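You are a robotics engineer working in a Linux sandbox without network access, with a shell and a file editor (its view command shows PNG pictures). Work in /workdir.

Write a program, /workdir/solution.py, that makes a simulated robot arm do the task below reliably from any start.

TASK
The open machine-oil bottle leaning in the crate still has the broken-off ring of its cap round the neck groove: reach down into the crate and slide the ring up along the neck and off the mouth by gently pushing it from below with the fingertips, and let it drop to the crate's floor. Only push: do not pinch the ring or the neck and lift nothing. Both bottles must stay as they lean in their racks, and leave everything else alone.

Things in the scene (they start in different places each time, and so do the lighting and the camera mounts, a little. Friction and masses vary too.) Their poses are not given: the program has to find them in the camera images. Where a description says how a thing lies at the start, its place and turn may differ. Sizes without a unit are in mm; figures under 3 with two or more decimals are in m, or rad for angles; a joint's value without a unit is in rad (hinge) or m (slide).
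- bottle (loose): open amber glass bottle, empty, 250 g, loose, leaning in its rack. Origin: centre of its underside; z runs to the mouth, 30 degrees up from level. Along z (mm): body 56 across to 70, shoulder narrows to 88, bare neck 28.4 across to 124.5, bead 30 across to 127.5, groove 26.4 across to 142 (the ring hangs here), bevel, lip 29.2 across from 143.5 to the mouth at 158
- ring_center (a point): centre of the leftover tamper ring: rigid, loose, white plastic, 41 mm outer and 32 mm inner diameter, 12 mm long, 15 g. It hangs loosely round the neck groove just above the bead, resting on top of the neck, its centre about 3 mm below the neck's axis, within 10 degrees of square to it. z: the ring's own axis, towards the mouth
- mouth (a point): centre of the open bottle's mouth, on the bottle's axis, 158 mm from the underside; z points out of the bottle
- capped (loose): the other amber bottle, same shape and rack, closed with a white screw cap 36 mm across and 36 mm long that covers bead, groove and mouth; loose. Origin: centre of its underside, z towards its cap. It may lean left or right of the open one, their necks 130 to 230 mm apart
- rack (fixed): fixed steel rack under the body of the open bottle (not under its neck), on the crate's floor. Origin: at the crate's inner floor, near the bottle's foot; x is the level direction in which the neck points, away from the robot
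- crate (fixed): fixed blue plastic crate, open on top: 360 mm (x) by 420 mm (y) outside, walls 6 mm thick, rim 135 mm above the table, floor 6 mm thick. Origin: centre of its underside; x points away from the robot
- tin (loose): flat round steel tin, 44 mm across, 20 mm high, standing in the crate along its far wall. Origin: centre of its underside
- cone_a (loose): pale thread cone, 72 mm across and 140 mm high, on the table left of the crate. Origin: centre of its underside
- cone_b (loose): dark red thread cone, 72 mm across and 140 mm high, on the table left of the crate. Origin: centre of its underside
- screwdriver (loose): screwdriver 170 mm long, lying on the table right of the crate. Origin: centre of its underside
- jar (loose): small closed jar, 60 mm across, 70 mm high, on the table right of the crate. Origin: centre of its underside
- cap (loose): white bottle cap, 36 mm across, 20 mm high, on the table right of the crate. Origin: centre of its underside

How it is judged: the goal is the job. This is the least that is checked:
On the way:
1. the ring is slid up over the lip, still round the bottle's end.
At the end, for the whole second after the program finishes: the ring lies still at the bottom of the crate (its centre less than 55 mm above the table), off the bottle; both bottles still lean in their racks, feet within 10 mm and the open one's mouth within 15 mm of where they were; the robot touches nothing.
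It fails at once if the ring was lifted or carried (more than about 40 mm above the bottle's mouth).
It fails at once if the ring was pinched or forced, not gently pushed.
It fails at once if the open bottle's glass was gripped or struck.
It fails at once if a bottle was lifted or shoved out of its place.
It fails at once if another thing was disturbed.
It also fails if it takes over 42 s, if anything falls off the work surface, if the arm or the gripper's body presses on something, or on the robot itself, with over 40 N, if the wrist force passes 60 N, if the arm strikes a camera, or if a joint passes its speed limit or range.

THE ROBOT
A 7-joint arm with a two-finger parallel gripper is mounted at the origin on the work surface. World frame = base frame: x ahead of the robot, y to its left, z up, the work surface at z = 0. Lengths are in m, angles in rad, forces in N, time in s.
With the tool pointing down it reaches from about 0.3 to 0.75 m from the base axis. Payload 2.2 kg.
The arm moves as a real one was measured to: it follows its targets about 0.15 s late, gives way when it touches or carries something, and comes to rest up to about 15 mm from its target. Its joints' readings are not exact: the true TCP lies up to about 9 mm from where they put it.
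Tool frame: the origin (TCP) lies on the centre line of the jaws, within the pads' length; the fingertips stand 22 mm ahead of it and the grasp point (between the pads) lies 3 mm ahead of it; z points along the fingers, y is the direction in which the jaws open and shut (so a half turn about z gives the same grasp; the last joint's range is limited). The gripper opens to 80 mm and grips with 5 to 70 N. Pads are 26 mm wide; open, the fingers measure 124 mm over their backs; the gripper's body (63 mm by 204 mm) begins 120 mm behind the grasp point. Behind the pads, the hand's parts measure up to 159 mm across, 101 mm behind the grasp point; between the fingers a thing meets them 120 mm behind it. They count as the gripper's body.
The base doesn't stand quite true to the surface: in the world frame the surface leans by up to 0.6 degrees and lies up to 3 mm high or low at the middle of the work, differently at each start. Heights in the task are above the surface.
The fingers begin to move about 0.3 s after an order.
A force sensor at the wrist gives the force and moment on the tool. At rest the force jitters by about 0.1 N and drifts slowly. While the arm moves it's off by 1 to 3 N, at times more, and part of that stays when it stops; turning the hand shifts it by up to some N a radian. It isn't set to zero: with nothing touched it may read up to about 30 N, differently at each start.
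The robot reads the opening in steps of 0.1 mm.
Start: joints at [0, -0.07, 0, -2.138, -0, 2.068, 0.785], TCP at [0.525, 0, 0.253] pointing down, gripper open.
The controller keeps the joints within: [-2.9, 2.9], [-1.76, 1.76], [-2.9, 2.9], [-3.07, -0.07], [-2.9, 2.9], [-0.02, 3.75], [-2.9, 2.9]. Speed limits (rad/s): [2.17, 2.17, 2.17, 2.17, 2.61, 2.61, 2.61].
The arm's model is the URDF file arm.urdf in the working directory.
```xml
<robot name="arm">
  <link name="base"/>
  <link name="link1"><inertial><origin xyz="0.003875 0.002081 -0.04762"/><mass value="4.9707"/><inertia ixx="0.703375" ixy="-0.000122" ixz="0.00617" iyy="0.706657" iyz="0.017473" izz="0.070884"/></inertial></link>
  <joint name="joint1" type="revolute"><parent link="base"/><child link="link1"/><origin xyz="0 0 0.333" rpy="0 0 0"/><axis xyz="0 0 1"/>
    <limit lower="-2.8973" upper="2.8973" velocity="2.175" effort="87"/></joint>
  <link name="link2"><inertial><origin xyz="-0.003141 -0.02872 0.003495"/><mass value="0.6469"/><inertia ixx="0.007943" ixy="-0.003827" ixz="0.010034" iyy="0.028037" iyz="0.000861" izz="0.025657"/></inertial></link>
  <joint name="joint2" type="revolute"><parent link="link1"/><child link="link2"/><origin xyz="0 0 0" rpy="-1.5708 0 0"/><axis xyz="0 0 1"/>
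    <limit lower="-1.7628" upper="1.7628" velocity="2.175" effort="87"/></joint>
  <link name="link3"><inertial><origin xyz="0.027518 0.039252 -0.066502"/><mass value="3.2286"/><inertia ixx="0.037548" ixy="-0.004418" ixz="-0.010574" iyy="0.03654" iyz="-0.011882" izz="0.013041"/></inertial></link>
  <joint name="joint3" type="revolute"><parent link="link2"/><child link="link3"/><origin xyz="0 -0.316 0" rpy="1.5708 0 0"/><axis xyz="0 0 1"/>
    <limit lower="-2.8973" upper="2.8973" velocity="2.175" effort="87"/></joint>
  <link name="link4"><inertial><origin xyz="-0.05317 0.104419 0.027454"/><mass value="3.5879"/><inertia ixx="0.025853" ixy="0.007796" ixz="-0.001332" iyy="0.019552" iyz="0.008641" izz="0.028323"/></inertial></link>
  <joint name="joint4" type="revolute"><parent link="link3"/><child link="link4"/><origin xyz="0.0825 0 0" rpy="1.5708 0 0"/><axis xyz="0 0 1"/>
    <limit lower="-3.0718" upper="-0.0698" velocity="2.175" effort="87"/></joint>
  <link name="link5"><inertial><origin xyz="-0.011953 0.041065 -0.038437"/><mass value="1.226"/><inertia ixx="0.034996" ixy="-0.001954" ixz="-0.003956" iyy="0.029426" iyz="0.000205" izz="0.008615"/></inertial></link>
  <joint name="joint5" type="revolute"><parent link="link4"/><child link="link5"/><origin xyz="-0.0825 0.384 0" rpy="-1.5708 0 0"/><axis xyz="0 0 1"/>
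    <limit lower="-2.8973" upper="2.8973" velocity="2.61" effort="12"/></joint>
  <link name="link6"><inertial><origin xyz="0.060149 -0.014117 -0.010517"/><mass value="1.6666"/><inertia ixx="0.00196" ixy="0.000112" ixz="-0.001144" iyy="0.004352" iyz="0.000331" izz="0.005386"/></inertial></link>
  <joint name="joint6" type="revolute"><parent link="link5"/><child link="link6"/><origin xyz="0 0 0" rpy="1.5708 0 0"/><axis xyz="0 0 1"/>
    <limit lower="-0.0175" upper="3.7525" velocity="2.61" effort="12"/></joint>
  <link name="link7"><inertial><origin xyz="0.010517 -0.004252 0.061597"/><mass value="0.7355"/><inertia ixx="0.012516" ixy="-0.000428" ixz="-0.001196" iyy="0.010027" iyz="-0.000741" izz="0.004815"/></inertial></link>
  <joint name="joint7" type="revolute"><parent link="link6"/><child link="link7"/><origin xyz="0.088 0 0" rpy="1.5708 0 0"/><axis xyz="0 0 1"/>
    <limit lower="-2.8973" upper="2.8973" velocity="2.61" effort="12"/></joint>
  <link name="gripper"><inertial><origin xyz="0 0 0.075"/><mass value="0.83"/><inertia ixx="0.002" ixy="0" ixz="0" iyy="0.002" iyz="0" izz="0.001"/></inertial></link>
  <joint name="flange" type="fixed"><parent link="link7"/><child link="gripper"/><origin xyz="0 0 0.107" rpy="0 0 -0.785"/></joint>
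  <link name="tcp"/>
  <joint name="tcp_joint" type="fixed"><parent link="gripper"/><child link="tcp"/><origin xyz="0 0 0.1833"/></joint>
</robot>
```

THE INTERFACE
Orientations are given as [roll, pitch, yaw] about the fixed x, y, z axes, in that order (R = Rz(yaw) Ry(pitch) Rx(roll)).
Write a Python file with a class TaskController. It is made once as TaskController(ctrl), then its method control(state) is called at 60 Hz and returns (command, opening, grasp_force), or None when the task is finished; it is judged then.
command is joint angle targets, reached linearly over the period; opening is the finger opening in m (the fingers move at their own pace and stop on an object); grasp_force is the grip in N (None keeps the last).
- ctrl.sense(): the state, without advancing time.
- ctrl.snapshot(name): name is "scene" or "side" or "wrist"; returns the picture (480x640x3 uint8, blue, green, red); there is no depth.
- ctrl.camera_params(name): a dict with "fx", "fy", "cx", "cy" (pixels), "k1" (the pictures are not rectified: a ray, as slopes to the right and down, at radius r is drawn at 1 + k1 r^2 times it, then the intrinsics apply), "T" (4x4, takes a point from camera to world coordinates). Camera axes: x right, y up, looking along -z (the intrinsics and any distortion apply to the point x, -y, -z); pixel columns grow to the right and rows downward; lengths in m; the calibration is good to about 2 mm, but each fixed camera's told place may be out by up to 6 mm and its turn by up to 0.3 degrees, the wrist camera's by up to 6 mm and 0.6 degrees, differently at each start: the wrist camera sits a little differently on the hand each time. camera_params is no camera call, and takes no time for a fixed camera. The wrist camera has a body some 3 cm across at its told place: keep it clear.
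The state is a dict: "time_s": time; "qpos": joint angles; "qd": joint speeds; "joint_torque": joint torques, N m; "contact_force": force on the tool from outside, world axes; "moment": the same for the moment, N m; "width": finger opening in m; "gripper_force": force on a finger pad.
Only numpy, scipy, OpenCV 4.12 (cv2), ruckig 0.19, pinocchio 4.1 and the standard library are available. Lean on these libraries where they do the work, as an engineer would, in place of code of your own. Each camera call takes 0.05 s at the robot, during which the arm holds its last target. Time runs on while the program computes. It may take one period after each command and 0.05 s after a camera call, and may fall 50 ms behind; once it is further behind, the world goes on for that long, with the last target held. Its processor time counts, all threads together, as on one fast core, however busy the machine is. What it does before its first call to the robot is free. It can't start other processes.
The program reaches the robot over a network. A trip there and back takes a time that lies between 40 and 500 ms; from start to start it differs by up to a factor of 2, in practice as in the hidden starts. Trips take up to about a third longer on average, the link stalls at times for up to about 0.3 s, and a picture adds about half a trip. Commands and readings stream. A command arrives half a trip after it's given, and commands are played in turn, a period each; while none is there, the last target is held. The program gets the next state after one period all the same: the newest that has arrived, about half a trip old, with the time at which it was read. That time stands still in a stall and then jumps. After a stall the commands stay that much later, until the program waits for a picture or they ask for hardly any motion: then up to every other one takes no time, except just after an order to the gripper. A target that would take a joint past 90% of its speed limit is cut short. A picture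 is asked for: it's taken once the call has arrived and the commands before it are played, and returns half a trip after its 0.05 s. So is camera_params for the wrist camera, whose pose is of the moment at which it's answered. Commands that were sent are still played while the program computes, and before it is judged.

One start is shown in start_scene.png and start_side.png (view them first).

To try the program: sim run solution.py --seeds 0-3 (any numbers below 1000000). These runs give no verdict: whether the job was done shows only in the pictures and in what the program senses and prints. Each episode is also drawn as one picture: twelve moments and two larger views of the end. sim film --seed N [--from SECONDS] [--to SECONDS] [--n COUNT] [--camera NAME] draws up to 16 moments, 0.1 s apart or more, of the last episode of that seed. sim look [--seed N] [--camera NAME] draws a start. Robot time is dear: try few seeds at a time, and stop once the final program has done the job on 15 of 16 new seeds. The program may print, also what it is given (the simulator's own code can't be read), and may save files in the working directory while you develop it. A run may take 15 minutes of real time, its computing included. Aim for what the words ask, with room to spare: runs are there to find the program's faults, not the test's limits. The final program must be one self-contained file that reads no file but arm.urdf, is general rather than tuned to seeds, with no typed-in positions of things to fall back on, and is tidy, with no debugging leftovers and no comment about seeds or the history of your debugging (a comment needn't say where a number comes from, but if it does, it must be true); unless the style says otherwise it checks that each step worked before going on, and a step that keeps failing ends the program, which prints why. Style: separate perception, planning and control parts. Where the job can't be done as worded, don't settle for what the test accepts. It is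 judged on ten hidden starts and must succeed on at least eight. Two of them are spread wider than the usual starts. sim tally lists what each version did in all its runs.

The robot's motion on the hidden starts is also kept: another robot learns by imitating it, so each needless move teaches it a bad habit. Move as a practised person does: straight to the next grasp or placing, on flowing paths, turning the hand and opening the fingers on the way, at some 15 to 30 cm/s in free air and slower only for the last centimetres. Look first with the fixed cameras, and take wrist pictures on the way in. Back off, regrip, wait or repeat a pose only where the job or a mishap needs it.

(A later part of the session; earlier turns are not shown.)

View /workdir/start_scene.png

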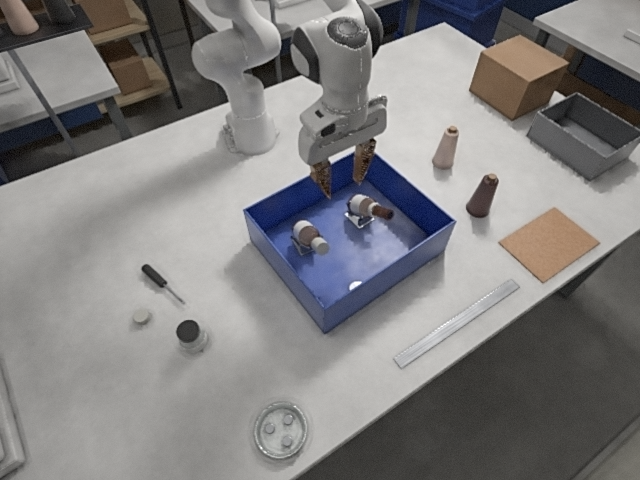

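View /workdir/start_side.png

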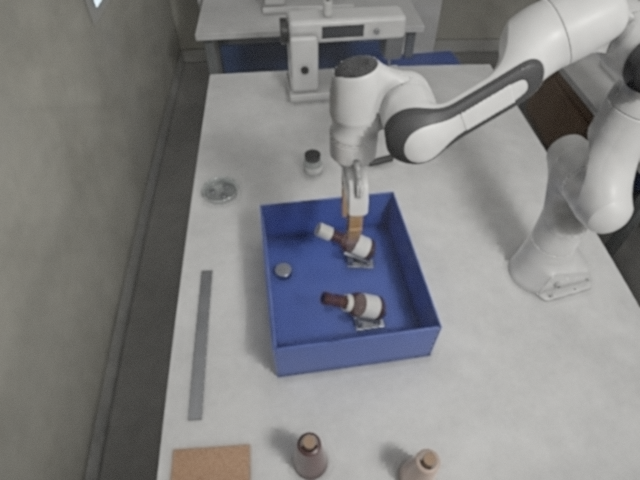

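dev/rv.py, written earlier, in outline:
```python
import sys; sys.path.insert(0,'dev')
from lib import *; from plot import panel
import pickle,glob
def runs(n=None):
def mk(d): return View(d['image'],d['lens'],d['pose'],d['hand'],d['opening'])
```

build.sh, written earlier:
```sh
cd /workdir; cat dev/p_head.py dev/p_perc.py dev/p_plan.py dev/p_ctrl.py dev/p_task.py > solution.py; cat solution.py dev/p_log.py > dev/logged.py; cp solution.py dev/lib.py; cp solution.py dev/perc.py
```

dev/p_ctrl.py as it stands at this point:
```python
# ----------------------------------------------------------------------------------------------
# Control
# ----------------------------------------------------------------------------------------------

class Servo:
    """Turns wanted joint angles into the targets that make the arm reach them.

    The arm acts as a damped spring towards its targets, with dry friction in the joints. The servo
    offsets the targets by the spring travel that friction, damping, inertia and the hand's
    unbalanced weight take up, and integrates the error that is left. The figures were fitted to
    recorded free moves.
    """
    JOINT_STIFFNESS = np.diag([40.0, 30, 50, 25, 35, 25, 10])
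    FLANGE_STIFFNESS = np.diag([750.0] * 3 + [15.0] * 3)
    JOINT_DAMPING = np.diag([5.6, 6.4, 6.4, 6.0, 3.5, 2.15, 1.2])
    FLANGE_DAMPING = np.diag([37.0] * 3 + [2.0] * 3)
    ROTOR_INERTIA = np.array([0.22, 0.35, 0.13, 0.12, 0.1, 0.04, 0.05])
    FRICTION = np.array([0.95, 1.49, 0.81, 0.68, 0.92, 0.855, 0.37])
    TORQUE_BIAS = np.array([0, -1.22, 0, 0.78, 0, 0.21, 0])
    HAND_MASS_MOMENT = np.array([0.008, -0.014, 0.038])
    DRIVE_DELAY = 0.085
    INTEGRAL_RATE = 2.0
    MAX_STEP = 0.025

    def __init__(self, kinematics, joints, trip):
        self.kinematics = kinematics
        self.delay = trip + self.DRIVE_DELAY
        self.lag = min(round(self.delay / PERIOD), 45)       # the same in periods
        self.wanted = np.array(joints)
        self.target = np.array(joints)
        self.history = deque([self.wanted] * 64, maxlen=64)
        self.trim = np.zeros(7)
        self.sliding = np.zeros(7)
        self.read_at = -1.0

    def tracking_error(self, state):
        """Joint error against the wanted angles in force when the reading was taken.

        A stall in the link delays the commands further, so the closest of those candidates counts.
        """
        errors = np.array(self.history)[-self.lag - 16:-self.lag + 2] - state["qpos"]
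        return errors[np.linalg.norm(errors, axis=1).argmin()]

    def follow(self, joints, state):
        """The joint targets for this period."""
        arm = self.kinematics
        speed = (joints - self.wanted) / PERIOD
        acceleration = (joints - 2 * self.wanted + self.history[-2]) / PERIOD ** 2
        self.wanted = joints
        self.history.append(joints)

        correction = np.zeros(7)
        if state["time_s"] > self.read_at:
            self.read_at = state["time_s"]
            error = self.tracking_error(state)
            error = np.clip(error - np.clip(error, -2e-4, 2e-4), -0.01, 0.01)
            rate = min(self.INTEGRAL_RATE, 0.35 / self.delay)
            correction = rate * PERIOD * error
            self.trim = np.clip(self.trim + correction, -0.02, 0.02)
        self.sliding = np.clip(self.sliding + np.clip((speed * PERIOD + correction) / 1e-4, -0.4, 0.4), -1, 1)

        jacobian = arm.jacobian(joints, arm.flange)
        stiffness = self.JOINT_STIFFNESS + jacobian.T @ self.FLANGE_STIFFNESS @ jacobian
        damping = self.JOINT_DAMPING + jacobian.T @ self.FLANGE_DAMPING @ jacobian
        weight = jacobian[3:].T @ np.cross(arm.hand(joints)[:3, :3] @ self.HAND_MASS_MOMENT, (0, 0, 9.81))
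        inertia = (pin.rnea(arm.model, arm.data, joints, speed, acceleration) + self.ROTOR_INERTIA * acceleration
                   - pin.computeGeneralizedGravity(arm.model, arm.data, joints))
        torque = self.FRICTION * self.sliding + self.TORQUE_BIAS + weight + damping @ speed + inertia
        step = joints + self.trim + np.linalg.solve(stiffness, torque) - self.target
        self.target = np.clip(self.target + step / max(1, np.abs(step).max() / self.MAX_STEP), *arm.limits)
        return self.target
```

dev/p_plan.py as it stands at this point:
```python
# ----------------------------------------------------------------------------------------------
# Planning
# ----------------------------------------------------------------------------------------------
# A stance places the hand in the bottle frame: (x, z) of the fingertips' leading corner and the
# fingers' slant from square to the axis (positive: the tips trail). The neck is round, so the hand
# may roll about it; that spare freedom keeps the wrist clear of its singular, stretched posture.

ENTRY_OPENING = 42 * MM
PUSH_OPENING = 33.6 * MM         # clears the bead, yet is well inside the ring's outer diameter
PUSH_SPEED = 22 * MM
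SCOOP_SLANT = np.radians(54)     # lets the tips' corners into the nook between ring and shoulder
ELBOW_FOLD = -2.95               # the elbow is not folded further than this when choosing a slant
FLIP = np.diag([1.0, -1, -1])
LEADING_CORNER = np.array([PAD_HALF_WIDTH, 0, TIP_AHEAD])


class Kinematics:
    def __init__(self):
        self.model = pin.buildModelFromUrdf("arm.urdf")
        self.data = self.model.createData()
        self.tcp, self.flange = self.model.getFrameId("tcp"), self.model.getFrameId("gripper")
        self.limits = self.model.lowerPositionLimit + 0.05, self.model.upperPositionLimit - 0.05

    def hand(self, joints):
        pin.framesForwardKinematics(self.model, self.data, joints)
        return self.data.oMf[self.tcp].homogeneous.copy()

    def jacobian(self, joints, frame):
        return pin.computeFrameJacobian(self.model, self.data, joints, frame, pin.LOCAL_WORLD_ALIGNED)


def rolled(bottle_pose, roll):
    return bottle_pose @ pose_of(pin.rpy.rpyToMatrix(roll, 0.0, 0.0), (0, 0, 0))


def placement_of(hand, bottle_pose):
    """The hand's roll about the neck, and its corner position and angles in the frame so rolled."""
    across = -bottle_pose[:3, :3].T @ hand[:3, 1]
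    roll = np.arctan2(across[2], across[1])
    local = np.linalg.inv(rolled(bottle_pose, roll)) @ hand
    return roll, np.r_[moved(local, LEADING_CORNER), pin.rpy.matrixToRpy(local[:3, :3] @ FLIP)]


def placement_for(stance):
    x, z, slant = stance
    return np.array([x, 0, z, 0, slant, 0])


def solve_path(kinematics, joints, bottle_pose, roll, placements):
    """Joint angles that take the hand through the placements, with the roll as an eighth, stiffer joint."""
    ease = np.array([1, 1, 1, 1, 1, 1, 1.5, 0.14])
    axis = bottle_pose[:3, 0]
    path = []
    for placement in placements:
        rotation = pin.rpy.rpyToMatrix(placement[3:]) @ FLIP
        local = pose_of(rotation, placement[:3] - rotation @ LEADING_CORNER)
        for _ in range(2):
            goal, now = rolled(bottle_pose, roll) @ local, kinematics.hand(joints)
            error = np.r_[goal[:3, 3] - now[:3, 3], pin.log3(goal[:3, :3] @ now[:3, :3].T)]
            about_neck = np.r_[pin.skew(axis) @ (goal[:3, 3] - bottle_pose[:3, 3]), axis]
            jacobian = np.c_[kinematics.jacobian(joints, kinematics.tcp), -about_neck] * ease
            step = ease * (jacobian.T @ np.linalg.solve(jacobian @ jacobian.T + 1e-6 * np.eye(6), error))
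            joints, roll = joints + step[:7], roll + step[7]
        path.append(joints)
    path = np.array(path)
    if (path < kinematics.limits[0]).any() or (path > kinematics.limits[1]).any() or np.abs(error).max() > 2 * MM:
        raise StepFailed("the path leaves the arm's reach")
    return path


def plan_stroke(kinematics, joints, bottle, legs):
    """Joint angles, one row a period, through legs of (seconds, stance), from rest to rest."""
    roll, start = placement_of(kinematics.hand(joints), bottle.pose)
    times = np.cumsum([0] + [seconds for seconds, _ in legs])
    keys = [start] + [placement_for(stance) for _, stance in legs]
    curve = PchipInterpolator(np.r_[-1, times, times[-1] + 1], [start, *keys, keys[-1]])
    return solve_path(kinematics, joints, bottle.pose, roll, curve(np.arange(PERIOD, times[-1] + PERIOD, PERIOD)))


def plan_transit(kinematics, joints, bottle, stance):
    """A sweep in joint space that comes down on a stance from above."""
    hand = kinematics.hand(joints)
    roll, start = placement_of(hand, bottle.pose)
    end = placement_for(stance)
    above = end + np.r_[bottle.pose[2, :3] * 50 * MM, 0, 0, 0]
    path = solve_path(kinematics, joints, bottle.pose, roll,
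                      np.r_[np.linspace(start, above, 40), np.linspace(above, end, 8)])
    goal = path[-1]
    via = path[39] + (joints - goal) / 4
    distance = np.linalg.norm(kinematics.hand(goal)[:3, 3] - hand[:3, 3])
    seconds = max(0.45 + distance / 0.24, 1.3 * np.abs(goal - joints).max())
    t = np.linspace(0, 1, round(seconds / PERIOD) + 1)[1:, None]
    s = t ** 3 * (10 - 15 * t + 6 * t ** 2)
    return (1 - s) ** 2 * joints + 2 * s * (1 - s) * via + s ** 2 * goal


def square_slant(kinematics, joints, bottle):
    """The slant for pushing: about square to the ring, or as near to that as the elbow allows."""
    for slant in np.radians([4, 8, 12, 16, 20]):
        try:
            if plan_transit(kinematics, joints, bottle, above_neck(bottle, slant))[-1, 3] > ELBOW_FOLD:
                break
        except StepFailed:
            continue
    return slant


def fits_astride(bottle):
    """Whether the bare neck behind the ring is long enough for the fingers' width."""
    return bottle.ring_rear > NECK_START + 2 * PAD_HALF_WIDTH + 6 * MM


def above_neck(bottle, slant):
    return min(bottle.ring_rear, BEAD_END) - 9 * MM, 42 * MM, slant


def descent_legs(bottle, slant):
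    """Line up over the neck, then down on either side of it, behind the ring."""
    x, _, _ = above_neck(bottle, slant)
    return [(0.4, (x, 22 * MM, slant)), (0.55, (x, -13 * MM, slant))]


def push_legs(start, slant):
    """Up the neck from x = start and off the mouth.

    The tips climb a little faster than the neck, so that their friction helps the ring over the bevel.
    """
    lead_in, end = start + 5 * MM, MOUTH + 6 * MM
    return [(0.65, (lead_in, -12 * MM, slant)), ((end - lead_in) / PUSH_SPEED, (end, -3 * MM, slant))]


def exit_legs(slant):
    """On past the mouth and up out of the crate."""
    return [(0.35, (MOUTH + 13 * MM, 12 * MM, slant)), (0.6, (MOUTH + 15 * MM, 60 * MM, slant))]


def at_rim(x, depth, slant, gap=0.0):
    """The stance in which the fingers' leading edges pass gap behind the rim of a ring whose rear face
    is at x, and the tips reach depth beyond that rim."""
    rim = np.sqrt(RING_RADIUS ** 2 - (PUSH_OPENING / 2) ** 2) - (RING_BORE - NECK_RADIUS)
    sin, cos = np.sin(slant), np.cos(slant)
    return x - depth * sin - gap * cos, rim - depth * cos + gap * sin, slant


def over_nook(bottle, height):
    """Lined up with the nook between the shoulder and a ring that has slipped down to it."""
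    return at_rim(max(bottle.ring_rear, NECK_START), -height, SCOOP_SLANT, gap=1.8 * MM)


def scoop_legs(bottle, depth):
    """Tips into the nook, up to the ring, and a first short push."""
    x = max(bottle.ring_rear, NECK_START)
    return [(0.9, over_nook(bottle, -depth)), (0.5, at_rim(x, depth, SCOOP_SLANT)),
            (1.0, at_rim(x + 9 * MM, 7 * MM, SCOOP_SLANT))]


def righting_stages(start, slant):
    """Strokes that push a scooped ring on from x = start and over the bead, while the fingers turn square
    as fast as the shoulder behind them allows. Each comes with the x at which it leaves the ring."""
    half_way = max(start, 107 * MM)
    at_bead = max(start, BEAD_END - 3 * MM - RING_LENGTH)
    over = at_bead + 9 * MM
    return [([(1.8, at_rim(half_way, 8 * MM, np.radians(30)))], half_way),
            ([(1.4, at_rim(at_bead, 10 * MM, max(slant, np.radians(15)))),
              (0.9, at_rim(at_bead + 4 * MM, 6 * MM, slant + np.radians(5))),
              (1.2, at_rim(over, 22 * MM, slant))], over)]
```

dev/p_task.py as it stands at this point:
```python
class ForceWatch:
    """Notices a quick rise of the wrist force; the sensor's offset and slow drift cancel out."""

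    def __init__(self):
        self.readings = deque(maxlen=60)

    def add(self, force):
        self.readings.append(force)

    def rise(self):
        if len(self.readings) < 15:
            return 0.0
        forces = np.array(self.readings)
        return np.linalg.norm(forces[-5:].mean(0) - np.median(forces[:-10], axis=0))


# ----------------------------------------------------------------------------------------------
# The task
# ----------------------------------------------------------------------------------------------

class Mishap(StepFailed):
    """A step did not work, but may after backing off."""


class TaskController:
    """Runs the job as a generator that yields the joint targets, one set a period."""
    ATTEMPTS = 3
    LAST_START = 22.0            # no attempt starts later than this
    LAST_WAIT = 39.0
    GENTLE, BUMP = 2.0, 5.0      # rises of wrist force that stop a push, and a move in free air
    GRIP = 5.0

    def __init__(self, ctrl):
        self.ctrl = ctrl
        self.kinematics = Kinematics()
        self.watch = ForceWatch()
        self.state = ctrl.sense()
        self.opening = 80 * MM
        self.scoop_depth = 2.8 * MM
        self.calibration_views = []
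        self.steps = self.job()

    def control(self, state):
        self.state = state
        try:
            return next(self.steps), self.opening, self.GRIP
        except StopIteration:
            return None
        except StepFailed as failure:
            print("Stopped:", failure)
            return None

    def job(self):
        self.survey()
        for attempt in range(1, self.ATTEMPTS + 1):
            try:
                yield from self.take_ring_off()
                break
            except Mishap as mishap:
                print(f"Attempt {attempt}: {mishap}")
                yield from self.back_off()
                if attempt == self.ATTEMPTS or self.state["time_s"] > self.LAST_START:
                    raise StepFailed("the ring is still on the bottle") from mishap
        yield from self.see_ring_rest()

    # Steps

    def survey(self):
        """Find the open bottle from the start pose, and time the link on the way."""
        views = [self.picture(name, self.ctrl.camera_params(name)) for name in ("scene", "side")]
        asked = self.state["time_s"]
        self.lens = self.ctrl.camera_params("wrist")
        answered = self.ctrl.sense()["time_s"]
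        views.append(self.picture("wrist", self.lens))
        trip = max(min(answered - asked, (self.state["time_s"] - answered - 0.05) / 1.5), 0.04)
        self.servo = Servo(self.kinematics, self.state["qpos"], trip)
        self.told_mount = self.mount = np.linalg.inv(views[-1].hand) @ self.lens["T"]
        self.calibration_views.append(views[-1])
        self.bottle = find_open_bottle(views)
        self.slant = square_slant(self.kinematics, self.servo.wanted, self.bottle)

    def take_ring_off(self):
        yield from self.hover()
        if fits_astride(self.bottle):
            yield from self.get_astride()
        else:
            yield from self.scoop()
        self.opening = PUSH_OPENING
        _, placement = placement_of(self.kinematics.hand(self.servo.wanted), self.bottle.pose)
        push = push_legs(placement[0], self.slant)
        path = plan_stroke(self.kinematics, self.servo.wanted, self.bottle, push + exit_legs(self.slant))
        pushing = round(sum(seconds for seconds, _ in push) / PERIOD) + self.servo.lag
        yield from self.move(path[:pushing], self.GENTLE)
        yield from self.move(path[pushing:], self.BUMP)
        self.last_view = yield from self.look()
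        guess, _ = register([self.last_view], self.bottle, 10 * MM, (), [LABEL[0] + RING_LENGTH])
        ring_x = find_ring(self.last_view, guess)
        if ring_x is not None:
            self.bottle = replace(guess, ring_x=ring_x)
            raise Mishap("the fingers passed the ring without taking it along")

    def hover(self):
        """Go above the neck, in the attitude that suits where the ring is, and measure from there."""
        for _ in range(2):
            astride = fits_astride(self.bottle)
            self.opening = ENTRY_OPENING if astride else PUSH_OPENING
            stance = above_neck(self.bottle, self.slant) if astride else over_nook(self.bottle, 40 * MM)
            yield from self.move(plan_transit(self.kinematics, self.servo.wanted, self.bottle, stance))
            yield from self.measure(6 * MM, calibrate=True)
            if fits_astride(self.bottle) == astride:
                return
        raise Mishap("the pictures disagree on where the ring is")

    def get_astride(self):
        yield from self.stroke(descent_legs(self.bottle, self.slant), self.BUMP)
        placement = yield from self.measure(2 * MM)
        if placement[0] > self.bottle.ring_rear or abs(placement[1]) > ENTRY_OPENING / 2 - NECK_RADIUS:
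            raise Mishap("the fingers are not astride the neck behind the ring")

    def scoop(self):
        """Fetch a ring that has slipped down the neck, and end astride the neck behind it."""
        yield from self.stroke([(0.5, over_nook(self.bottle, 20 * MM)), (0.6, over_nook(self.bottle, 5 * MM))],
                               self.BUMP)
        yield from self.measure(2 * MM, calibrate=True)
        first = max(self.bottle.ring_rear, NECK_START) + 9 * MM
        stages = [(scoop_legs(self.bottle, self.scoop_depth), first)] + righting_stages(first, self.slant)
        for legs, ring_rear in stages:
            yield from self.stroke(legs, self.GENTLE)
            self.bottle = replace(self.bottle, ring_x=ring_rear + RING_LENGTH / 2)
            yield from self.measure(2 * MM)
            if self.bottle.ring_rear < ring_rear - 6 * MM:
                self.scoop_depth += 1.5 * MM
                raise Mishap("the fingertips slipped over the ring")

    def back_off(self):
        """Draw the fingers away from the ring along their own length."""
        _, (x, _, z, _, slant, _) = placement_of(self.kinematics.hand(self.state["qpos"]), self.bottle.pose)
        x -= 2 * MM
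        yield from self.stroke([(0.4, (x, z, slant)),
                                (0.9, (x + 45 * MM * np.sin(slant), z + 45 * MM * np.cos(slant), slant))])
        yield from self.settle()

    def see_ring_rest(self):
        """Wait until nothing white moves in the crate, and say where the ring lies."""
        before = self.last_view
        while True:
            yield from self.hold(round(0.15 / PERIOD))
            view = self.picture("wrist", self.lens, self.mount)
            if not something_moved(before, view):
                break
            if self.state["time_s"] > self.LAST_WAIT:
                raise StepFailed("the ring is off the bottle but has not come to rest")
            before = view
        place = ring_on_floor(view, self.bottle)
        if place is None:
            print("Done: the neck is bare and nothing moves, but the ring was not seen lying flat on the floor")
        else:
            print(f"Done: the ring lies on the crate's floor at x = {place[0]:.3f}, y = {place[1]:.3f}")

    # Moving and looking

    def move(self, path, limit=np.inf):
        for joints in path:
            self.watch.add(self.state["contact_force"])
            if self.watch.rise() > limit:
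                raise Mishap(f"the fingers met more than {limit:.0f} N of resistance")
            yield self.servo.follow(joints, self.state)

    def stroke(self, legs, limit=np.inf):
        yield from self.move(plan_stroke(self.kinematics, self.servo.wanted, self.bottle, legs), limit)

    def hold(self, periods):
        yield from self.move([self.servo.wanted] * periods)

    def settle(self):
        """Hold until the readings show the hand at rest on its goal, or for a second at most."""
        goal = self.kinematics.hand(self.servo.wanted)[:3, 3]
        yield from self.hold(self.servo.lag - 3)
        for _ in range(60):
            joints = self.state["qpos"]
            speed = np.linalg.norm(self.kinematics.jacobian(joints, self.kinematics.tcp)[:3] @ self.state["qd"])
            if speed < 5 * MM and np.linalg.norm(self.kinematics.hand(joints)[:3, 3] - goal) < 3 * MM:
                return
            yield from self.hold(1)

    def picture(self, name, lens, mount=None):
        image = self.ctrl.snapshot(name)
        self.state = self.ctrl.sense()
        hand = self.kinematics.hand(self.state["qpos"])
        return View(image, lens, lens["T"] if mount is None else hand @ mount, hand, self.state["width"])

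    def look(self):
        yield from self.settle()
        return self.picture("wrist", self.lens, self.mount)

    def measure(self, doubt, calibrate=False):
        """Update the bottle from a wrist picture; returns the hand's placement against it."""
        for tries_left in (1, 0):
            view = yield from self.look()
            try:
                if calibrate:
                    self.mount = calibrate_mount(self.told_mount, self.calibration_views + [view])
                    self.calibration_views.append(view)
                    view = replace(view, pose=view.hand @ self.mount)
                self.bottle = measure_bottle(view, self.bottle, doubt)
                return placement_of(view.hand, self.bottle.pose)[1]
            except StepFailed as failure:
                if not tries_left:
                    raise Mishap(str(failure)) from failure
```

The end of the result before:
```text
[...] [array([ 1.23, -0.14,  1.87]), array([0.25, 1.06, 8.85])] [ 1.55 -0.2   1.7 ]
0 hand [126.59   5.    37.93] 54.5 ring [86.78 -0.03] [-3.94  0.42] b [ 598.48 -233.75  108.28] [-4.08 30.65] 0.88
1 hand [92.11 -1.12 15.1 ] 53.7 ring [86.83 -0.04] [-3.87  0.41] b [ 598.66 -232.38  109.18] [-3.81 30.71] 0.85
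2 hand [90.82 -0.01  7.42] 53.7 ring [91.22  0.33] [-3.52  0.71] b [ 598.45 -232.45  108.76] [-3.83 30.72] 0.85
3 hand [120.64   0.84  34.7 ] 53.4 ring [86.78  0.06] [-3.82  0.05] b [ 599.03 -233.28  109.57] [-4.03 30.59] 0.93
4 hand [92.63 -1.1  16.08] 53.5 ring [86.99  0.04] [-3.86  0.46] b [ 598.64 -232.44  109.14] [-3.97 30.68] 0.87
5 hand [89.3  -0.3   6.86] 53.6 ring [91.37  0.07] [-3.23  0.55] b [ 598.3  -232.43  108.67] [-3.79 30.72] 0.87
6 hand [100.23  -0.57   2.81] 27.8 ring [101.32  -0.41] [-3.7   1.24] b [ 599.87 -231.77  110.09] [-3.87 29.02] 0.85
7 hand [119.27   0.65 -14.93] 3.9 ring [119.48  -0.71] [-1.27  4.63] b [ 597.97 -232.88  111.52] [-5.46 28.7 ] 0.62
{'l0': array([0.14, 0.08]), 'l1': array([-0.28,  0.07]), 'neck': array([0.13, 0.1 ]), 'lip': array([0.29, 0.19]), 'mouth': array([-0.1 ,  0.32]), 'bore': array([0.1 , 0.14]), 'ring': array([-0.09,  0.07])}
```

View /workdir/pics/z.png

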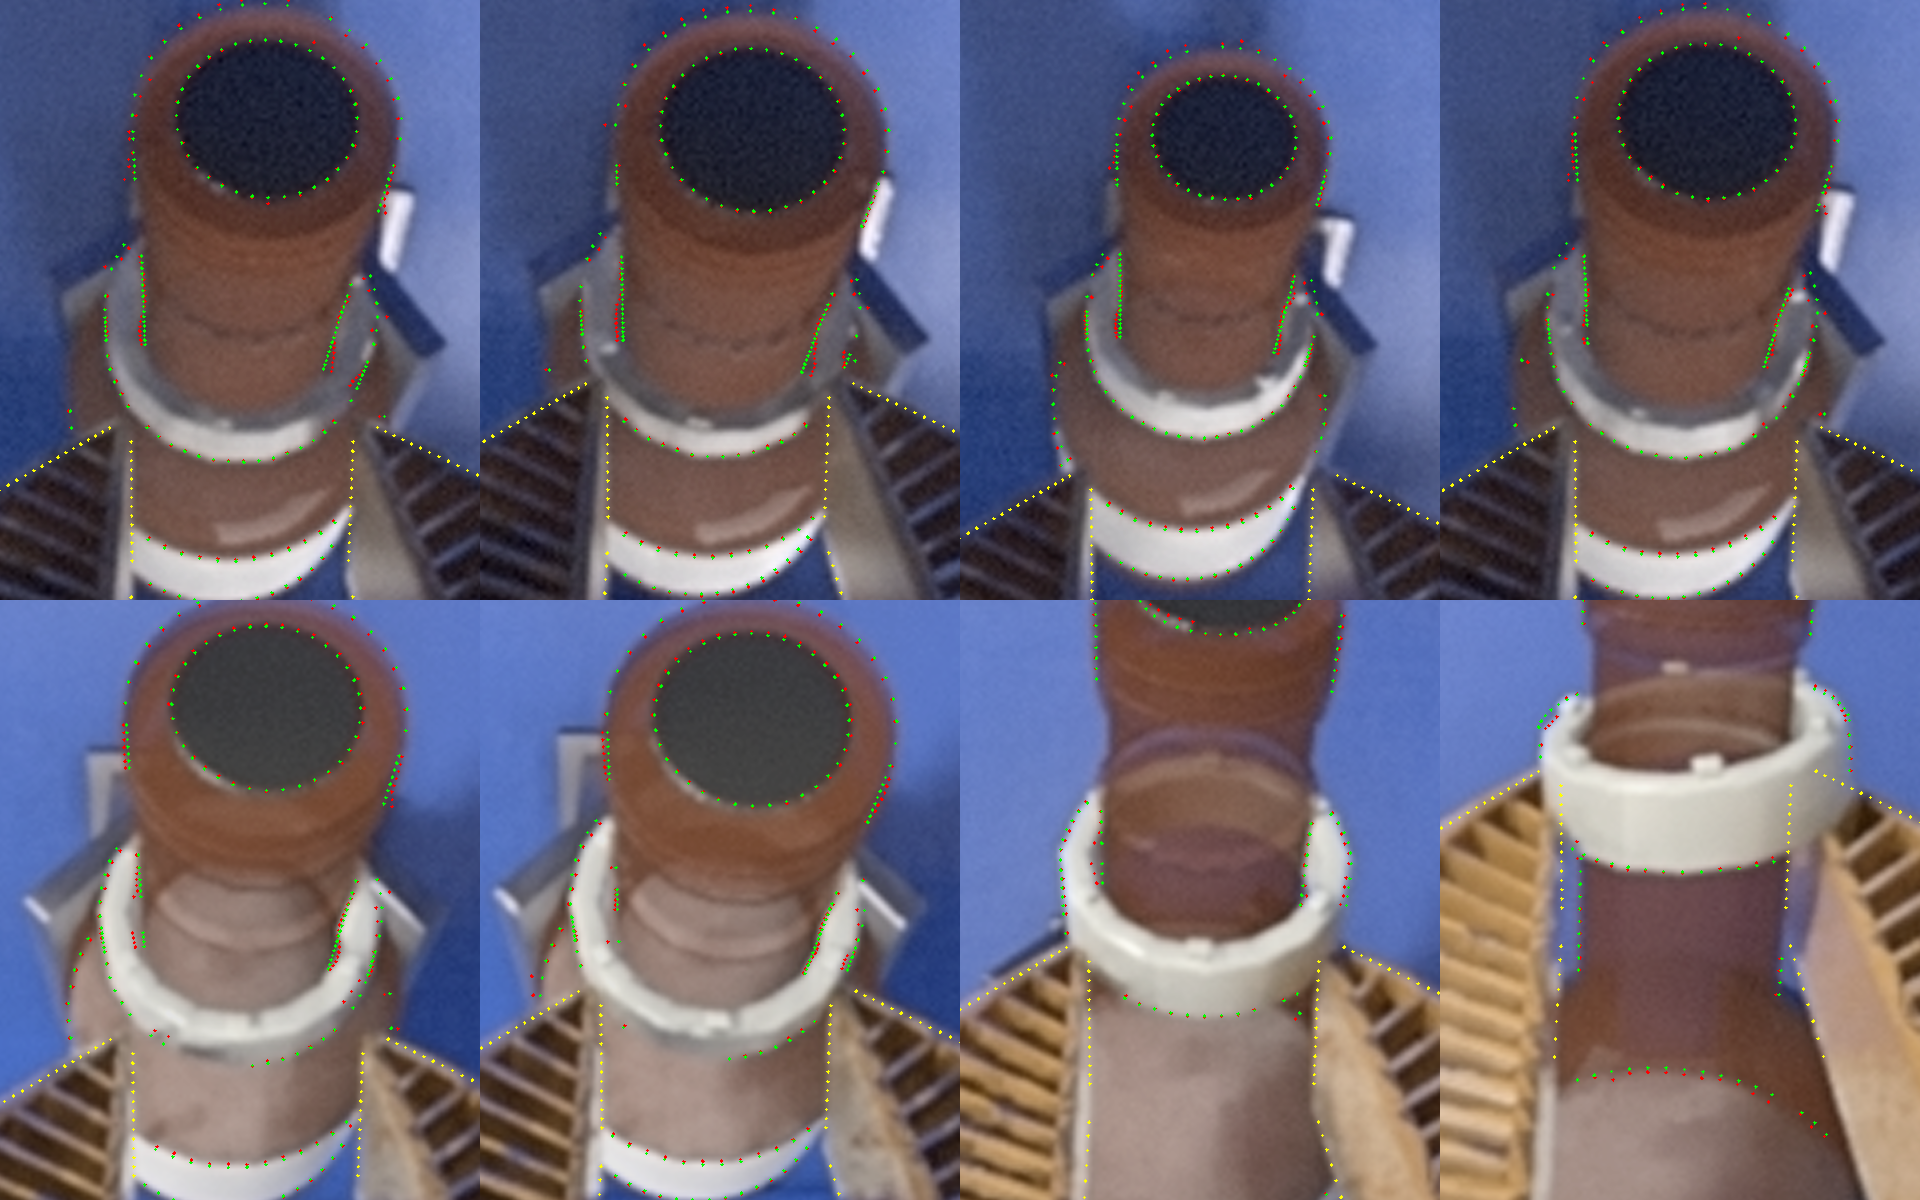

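```bash
cd /workdir; cat > dev/ident4.py <<'E'
from rv import *
from scipy.ndimage import uniform_filter1d
S=Servo; rows=[[] for _ in range(7)]; data=[]
for f in sorted(glob.glob('data/old/run_*')+glob.glob('data/run_*')):
    L=pickle.load(open(f,'rb'))['log']; n=round(L[0][4]*60)
    q=np.array([l[0]['qpos'] for l in L]); v=uniform_filter1d(np.array([l[0]['qd'] for l in L]),7,axis=0); u=np.array([l[1][0] for l in L]); tau=np.array([l[0]['joint_torque'] for l in L])
    du=uniform_filter1d(abs(np.gradient(u,axis=0)).max(1),11); Y=[];G=[];T=[];V=[];Q=[]
    for i in range(n,len(L)):
        if du[i-n]>.004: continue
        J=K.jacobian(q[i],K.flange).copy(); Ks=S.JOINT_STIFFNESS+J.T@S.FLANGE_STIFFNESS@J; D=S.JOINT_DAMPING+J.T@S.FLANGE_DAMPING@J
        w=J[3:].T@np.cross(K.hand(q[i])[:3,:3]@S.HAND_MASS_MOMENT,(0,0,9.81)); g=pin.computeGeneralizedGravity(K.model,K.data,q[i]).copy()
        Y.append(Ks@(u[i-n]-q[i])-D@v[i]-w-S.TORQUE_BIAS-S.FRICTION*np.sign(v[i])); G.append(g); V.append(v[i]); Q.append(q[i])
    data.append(tuple(map(np.array,(Y,G,V,Q))))
for j in range(7):
    P=[]
    for sg in (1,-1):
        P.append(panel([(G[sg*V[:,j]>.004,j] if j in(1,3) else Q[sg*V[:,j]>.004,j],Y[sg*V[:,j]>.004,j]) for Y,G,V,Q in data if (sg*V[:,j]>.004).any()],f'j{j+1} {sg}',W=700,H=190,ylim=(-.6,.6),dots=True))
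    rows[j]=np.hstack(P)
cv2.imwrite('pics/z.png',np.vstack(rows))
E
python3 dev/ident4.py
```

View /workdir/pics/z.png

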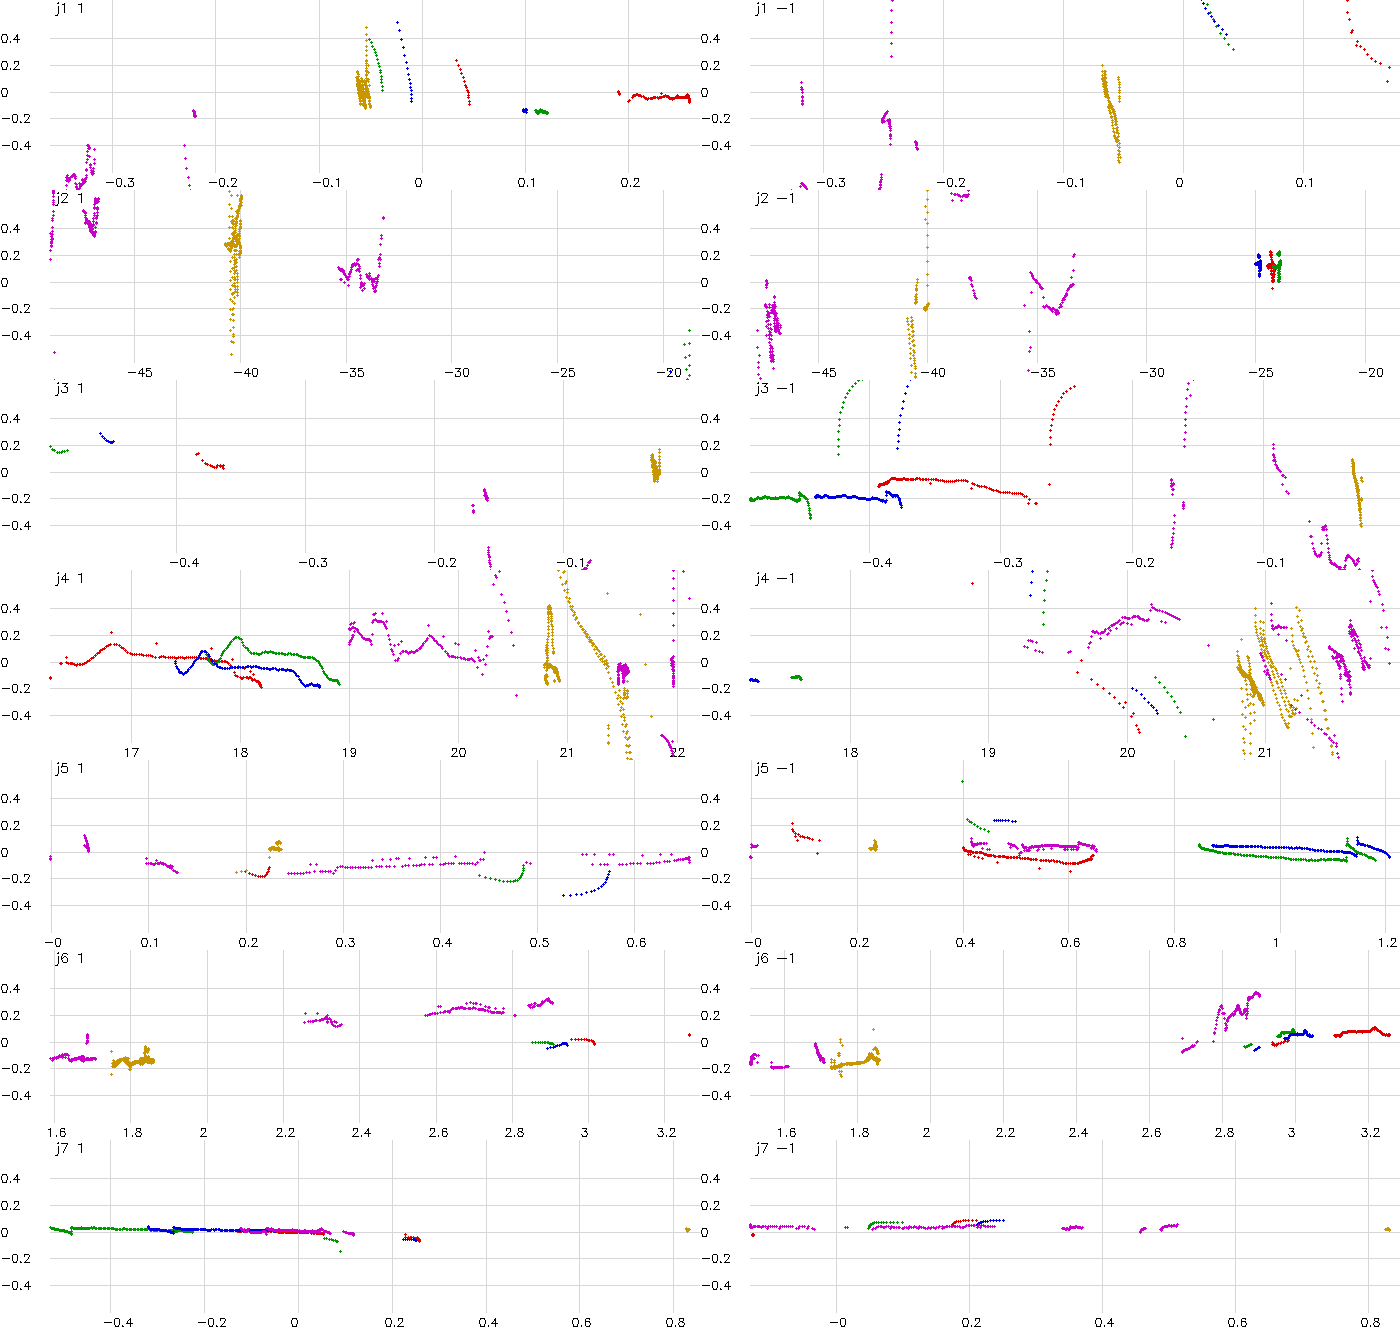

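```bash
cd /workdir; python3 - <<'E'
s=open('dev/p_ctrl.py').read()
s=s.replace("np.array([0.95, 1.49, 0.81, 0.68, 0.92, 0.855, 0.37])","np.array([0.95, 0.8, 0.81, 0.68, 0.9, 0.855, 0.37])\n    FRICTION_PER_LOAD = np.array([0, 0.023, 0, 0, 0, 0, 0])")
s=s.replace("[0, -1.22, 0, 0.78, 0, 0.21, 0]","[0, -1.17, 0, 0.73, 0, 0.16, 0.02]").replace("0.008, -0.014, 0.038","0.008, -0.014, 0.055")
s=s.replace('''        inertia = (pin.rnea(arm.model, arm.data, joints, speed, acceleration) + self.ROTOR_INERTIA * acceleration
                   - pin.computeGeneralizedGravity(arm.model, arm.data, joints))
        torque = self.FRICTION * self.sliding + self''','''        load = pin.computeGeneralizedGravity(arm.model, arm.data, joints).copy()
        inertia = pin.rnea(arm.model, arm.data, joints, speed, acceleration) - load + self.ROTOR_INERTIA * acceleration
        friction = (self.FRICTION + self.FRICTION_PER_LOAD * np.abs(load)) * self.sliding
        torque = friction + self''')
s=s.replace("        self.read_at = -1.0\n","        self.read_at = -1.0\n        self.stalled = self.backlog = 0\n")
s=s.replace('''    def tracking_error''','''    def caught_up(self):
        """To be called after a picture, which waits for all commands to be played."""
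        self.stalled = self.backlog = 0

    def tracking_error''')
s=s.replace("[-self.lag - 16:-self.lag + 2]","[-self.lag - self.backlog - 1:-self.lag + 1]").replace("A stall in the link delays the commands further, so the closest of those candidates counts.","A stall in the link may have left the commands that much later, so the closest candidate counts.")
s=s.replace('''            self.read_at = state["time_s"]
''','''            self.read_at, self.stalled = state["time_s"], 0
''').replace('''-0.02, 0.02)
''','''-0.02, 0.02)
        else:
            self.stalled += 1
            self.backlog = max(self.backlog, self.stalled)
''').replace("[self.wanted] * 64, maxlen=64","[self.wanted] * 80, maxlen=80")
open('dev/p_ctrl.py','w').write(s)

s=open('dev/p_plan.py').read()
s=s.replace("33.6 * MM ","33.2 * MM ").replace("SCOOP_SLANT = np.radians(54)","SCOOP_OPENING = 29 * MM\nSCOOP_SLANT = np.radians(50)")
a=s.index('def at_rim')
s=s[:a]+'''def at_rim(x, depth, slant, gap=0.0):
    """The stance in which the scooping fingers' leading edges pass gap behind the rim of a ring whose
    rear face is at x, and the tips reach depth beyond that rim."""
    rim = np.sqrt(RING_RADIUS ** 2 - (SCOOP_OPENING / 2) ** 2) - (RING_BORE - NECK_RADIUS)
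    sin, cos = np.sin(slant), np.cos(slant)
    return x - depth * sin - gap * cos, rim - depth * cos + gap * sin, slant


def over_nook(bottle, height):
    """Lined up with the nook between the shoulder and a ring that has slipped down to it."""
    return at_rim(max(bottle.ring_rear, NECK_START), -height, SCOOP_SLANT, gap=1.5 * MM)


def scoop_legs(bottle, depth):
    """Tips into the nook, up to the ring, and push while the fingers start to turn square.

    Slanted fingers would wedge if they slid deeper along the ring, so they roll on its rim instead.
    """
    x = max(bottle.ring_rear, NECK_START)
    return [(0.9, over_nook(bottle, -depth)), (0.4, at_rim(x, depth, SCOOP_SLANT)),
            (0.8, at_rim(x + 7 * MM, depth + 0.5 * MM, SCOOP_SLANT - np.radians(3))),
            (1.2, at_rim(max(x + 10 * MM, 102 * MM), depth + 1.2 * MM, np.radians(32)))]


def righting_legs(bottle, slant):
    """Push on to just short of the bead, turning as square as the shoulder behind the fingers allows."""
    return [(1.6, at_rim(max(bottle.ring_rear, 111 * MM), 6.5 * MM, max(slant, np.radians(13))))]


def straddling_legs(bottle, slant):
    """Ease the ring onto the bead; then, clear of the shoulder, sink down astride the neck."""
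    x = max(bottle.ring_rear, 111 * MM)
    return [(0.6, (x, 4 * MM, max(slant, np.radians(11)))), (0.7, (x + 4.5 * MM, 5.5 * MM, slant + np.radians(3))),
            (1.1, (x + 9 * MM, -12 * MM, slant))]


'''
a=s.index("    via = path[39]"); 
open('dev/p_plan.py','w').write(s)

s=open('dev/p_task.py').read()
s=s.replace("ENTRY_OPENING if astride else PUSH_OPENING","ENTRY_OPENING if astride else SCOOP_OPENING")
a=s.index("        yield from self.measure(2 * MM, calibrate=True)"); b=s.index("    def back_off")
s=s[:a]+'''        yield from self.measure(2 * MM)
        yield from self.nudge(scoop_legs(self.bottle, self.scoop_depth))
        yield from self.nudge(righting_legs(self.bottle, self.slant))
        self.opening = PUSH_OPENING
        yield from self.nudge(straddling_legs(self.bottle, self.slant))

    def nudge(self, legs):
        """Push the ring along some legs and check that it has come along."""
        yield from self.stroke(legs, self.GENTLE)
        _, (x, _, _) = legs[-1]
        self.bottle = replace(self.bottle, ring_x=x + RING_LENGTH / 2 + 2 * MM)
        placement = yield from self.measure(2 * MM)
        if self.bottle.ring_rear < placement[0] - 4 * MM:
            self.scoop_depth += 1 * MM
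            raise Mishap("the fingertips slipped over the ring")

'''+s[b:]
s=s.replace("self.scoop_depth = 2.8","self.scoop_depth = 3.2")
s=s.replace('''        view = yield from self.look()
''','''        view = yield from self.look()
''')
s=s.replace('''        self.calibration_views = []
''','').replace("        self.calibration_views.append(views[-1])\n","        self.start_view = views[-1]\n").replace("self.calibration_views + [view])\n                    self.calibration_views.append(view)\n","[self.start_view, view])\n")
s=s.replace('''        yield from self.settle()
        return self.picture("wrist", self.lens, self.mount)''','''        yield from self.settle()
        view = self.picture("wrist", self.lens, self.mount)
        self.servo.caught_up()
        return view''')
open('dev/p_task.py','w').write(s)
s=open('dev/p_plan.py').read()
s=s.replace('''    above = end + np.r_[bottle.pose[2, :3] * 50 * MM, 0, 0, 0]
''','''    arch = min(50 * MM, 0.4 * np.linalg.norm(end[:3] - start[:3]))
    above = end + np.r_[bottle.pose[2, :3] * arch, 0, 0, 0]
''')
open('dev/p_plan.py','w').write(s)
E
sh dev/build.sh; cp dev/logged.py dev/touch.py; cat >> dev/touch.py <<'E'

_B2=TaskController
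class TaskController(_B2):
    def job(s):
        s.survey(); yield from s.hover()
        yield from s.stroke([(0.5, over_nook(s.bottle, 20 * MM)), (0.6, over_nook(s.bottle, 5 * MM))]); yield from s.measure(2*MM)
        try: yield from s.stroke([(1,over_nook(s.bottle,0)),(4,over_nook(s.bottle,-10*MM))],1.3)
        except Mishap: pass
        yield from s.hold(10)
        yield from s.measure(2*MM)
E
mv data/run_* data/old/; for s in 3 4 37 42 46; do sim run dev/touch.py --seeds $s | grep -v drawn; done
cat > dev/t10.py <<'E'
from rv import *
from scipy.ndimage import uniform_filter1d
P=[]
for R in runs(5):
    W=[d for d in R['views'] if 'fit' in d]; b=Bottle.from_values(W[1]['fit']); L=[l for l in R['log'] if l[0]['time_s']>W[1]['state']['time_s']]
    o=over_nook(b,0); e=np.array([-np.sin(o[2]),-np.cos(o[2])])
    D=lambda q:(placement_of(K.hand(q),b.pose)[1][[0,2]]-o[:2])@e*1e3
    d=[D(l[0]['qpos']) for l in L]; w=[D(l[2]) for l in L]; t=[l[0]['time_s'] for l in L]
    F=np.array([l[0]['contact_force'] for l in L]); F=uniform_filter1d((F-F[30:80].mean(0))@K.hand(L[0][2])[:3,:3],9,axis=0)
    P.append(np.hstack([panel([(t,d),(np.array(t)+L[0][4],w)],'depth'),panel([(d,F[:,j]) for j in range(3)],'F tool vs depth',ylim=(-2.5,1))]))
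cv2.imwrite('pics/z.png',np.vstack(P))
E
python3 dev/t10.py
```

View /workdir/pics/z.png

```text
seed 3: ran (8.62 s, 0.47 s of it while the program computed)
  peaks (forces smoothed over 0.04 s; joint_speed as a share of its limit): {'wrist_N': 2.21, 'joint_speed': 0.52}
  printed:
    t 2.4 hand [125.    4.2  42.4] [ 0.  50.3 -3.5] ring [86.5  0. ] [-4.3  0.7] b [ 598.1 -233.5  107.9] [-4.  30.4] m [ 1.4 -0.2  1.7]
    t 3.9 hand [90.6 -1.4 16.5] [ 0.  50.1 -0. ] ring [86.9 -0.1] [-5.4  1.2] b [ 598.3 -232.2  108.8] [-4.  30.5] m [ 1.4 -0.2  1.7]
    t 7.2 hand [83.1 -0.3 10.4] [ 0. 50. -0.] ring [86.6 -0.1] [-4.6  1.1] b [ 598.4 -231.9  109.1] [-3.9 30.5] m [ 1.4 -0.2  1.7]
    /workdir/data/run_1799220298.855.pkl
1 run
seed 4: ran (9.15 s, 0.56 s of it while the program computed)
  peaks (forces smoothed over 0.04 s; joint_speed as a share of its limit): {'wrist_N': 3.5, 'joint_speed': 0.41}
  printed:
    t 1.9 hand [108.6   1.   42.7] [ 0.  50.6  0.1] ring [86.2 -0.2] [-4.5 -0.8] b [572.6   8.2 113.4] [-20.4  30.3] m [ 1.1 -0.2 -5.3]
    t 3.4 hand [90.6 -0.5 16. ] [ 0.  50.2 -0.3] ring [86.2 -0. ] [-4.2 -0.8] b [572.5   8.9 114.3] [-20.2  30.5] m [ 1.1 -0.2 -5.3]
    t 7.7 hand [82.4 -0.3  9.5] [ 0.  49.9  0.1] ring [86.4  0.4] [-4.6  0.4] b [572.2   9.3 114.1] [-20.3  30.5] m [ 1.1 -0.2 -5.3]
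    /workdir/data/run_1799220335.774.pkl
1 run
seed 37: ran (9.2 s, 0.66 s of it while the program computed)
  peaks (forces smoothed over 0.04 s; joint_speed as a share of its limit): {'wrist_N': 2.69, 'joint_speed': 0.66}
  printed:
    t 2.6 hand [121.2   7.4  40.7] [ 0.  50.6 -2.3] ring [86.1 -0. ] [-4.1  0.2] b [ 662.9 -178.3  111.4] [-1.3 30.4] m [ 2.7  1.  -4.8]
    t 4.1 hand [91.  -1.6 16.3] [ 0.  50.1 -0.1] ring [86.7 -0.2] [-4.8  0.3] b [ 662.6 -176.6  112.4] [-1.2 30.5] m [ 2.7  1.  -4.8]
    t 7.8 hand [82.8 -0.3 10.2] [ 0. 50. -0.] ring [86.3 -0.1] [-4.9  0.6] b [ 662.4 -176.3  112.3] [-1.2 30.6] m [ 2.7  1.  -4.8]
    /workdir/data/run_1799220374.113.pkl
1 run
seed 42: ran (8.17 s, 0.43 s of it while the program computed)
  peaks (forces smoothed over 0.04 s; joint_speed as a share of its limit): {'wrist_N': 2.38, 'joint_speed': 0.22}
  printed:
    t 2.2 hand [125.7   0.5  40.5] [ 0.  50.5 -2.9] ring [86.4 -0. ] [-4.8  0.8] b [ 524.8 -187.8  112.7] [15.4 30.2] m [1.2 2.  0.8]
    t 3.6 hand [90.6 -1.7 16.1] [ 0.  50.1  0.1] ring [86.4 -0.3] [-4.   1.1] b [ 524.3 -186.1  113.3] [15.3 30.3] m [1.2 2.  0.8]
    t 6.8 hand [83.8 -0.2 10.9] [ 0.  50.  -0.1] ring [86.2 -0.2] [-4.   0.3] b [ 524.3 -185.7  113.5] [15.5 30.4] m [1.2 2.  0.8]
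    /workdir/data/run_1799220408.207.pkl
1 run
seed 46: ran (8.93 s, 0.51 s of it while the program computed)
  peaks (forces smoothed over 0.04 s; joint_speed as a share of its limit): {'wrist_N': 2.55, 'joint_speed': 0.66}
  printed:
    t 2.2 hand [118.2   3.4  41.6] [ 0.  50.9 -0.1] ring [86.1 -0.1] [-4.7 -0.2] b [ 669.6 -125.4  113. ] [12.2 30.6] m [-3.1  0.6 -0. ]
    t 3.7 hand [90.7 -1.2 16.3] [ 0.  50.3  0.1] ring [86.3 -0.2] [-4.6  0.2] b [ 669.2 -124.4  113.8] [12.2 30.9] m [-3.1  0.6 -0. ]
    t 7.5 hand [82.4 -0.3  9.6] [ 0.  50.  -0.1] ring [86.5 -0.1] [-4.7  0.4] b [ 669.  -124.1  113.9] [12.3 30.9] m [-3.1  0.6 -0. ]
    /workdir/data/run_1799220445.857.pkl
1 run
```

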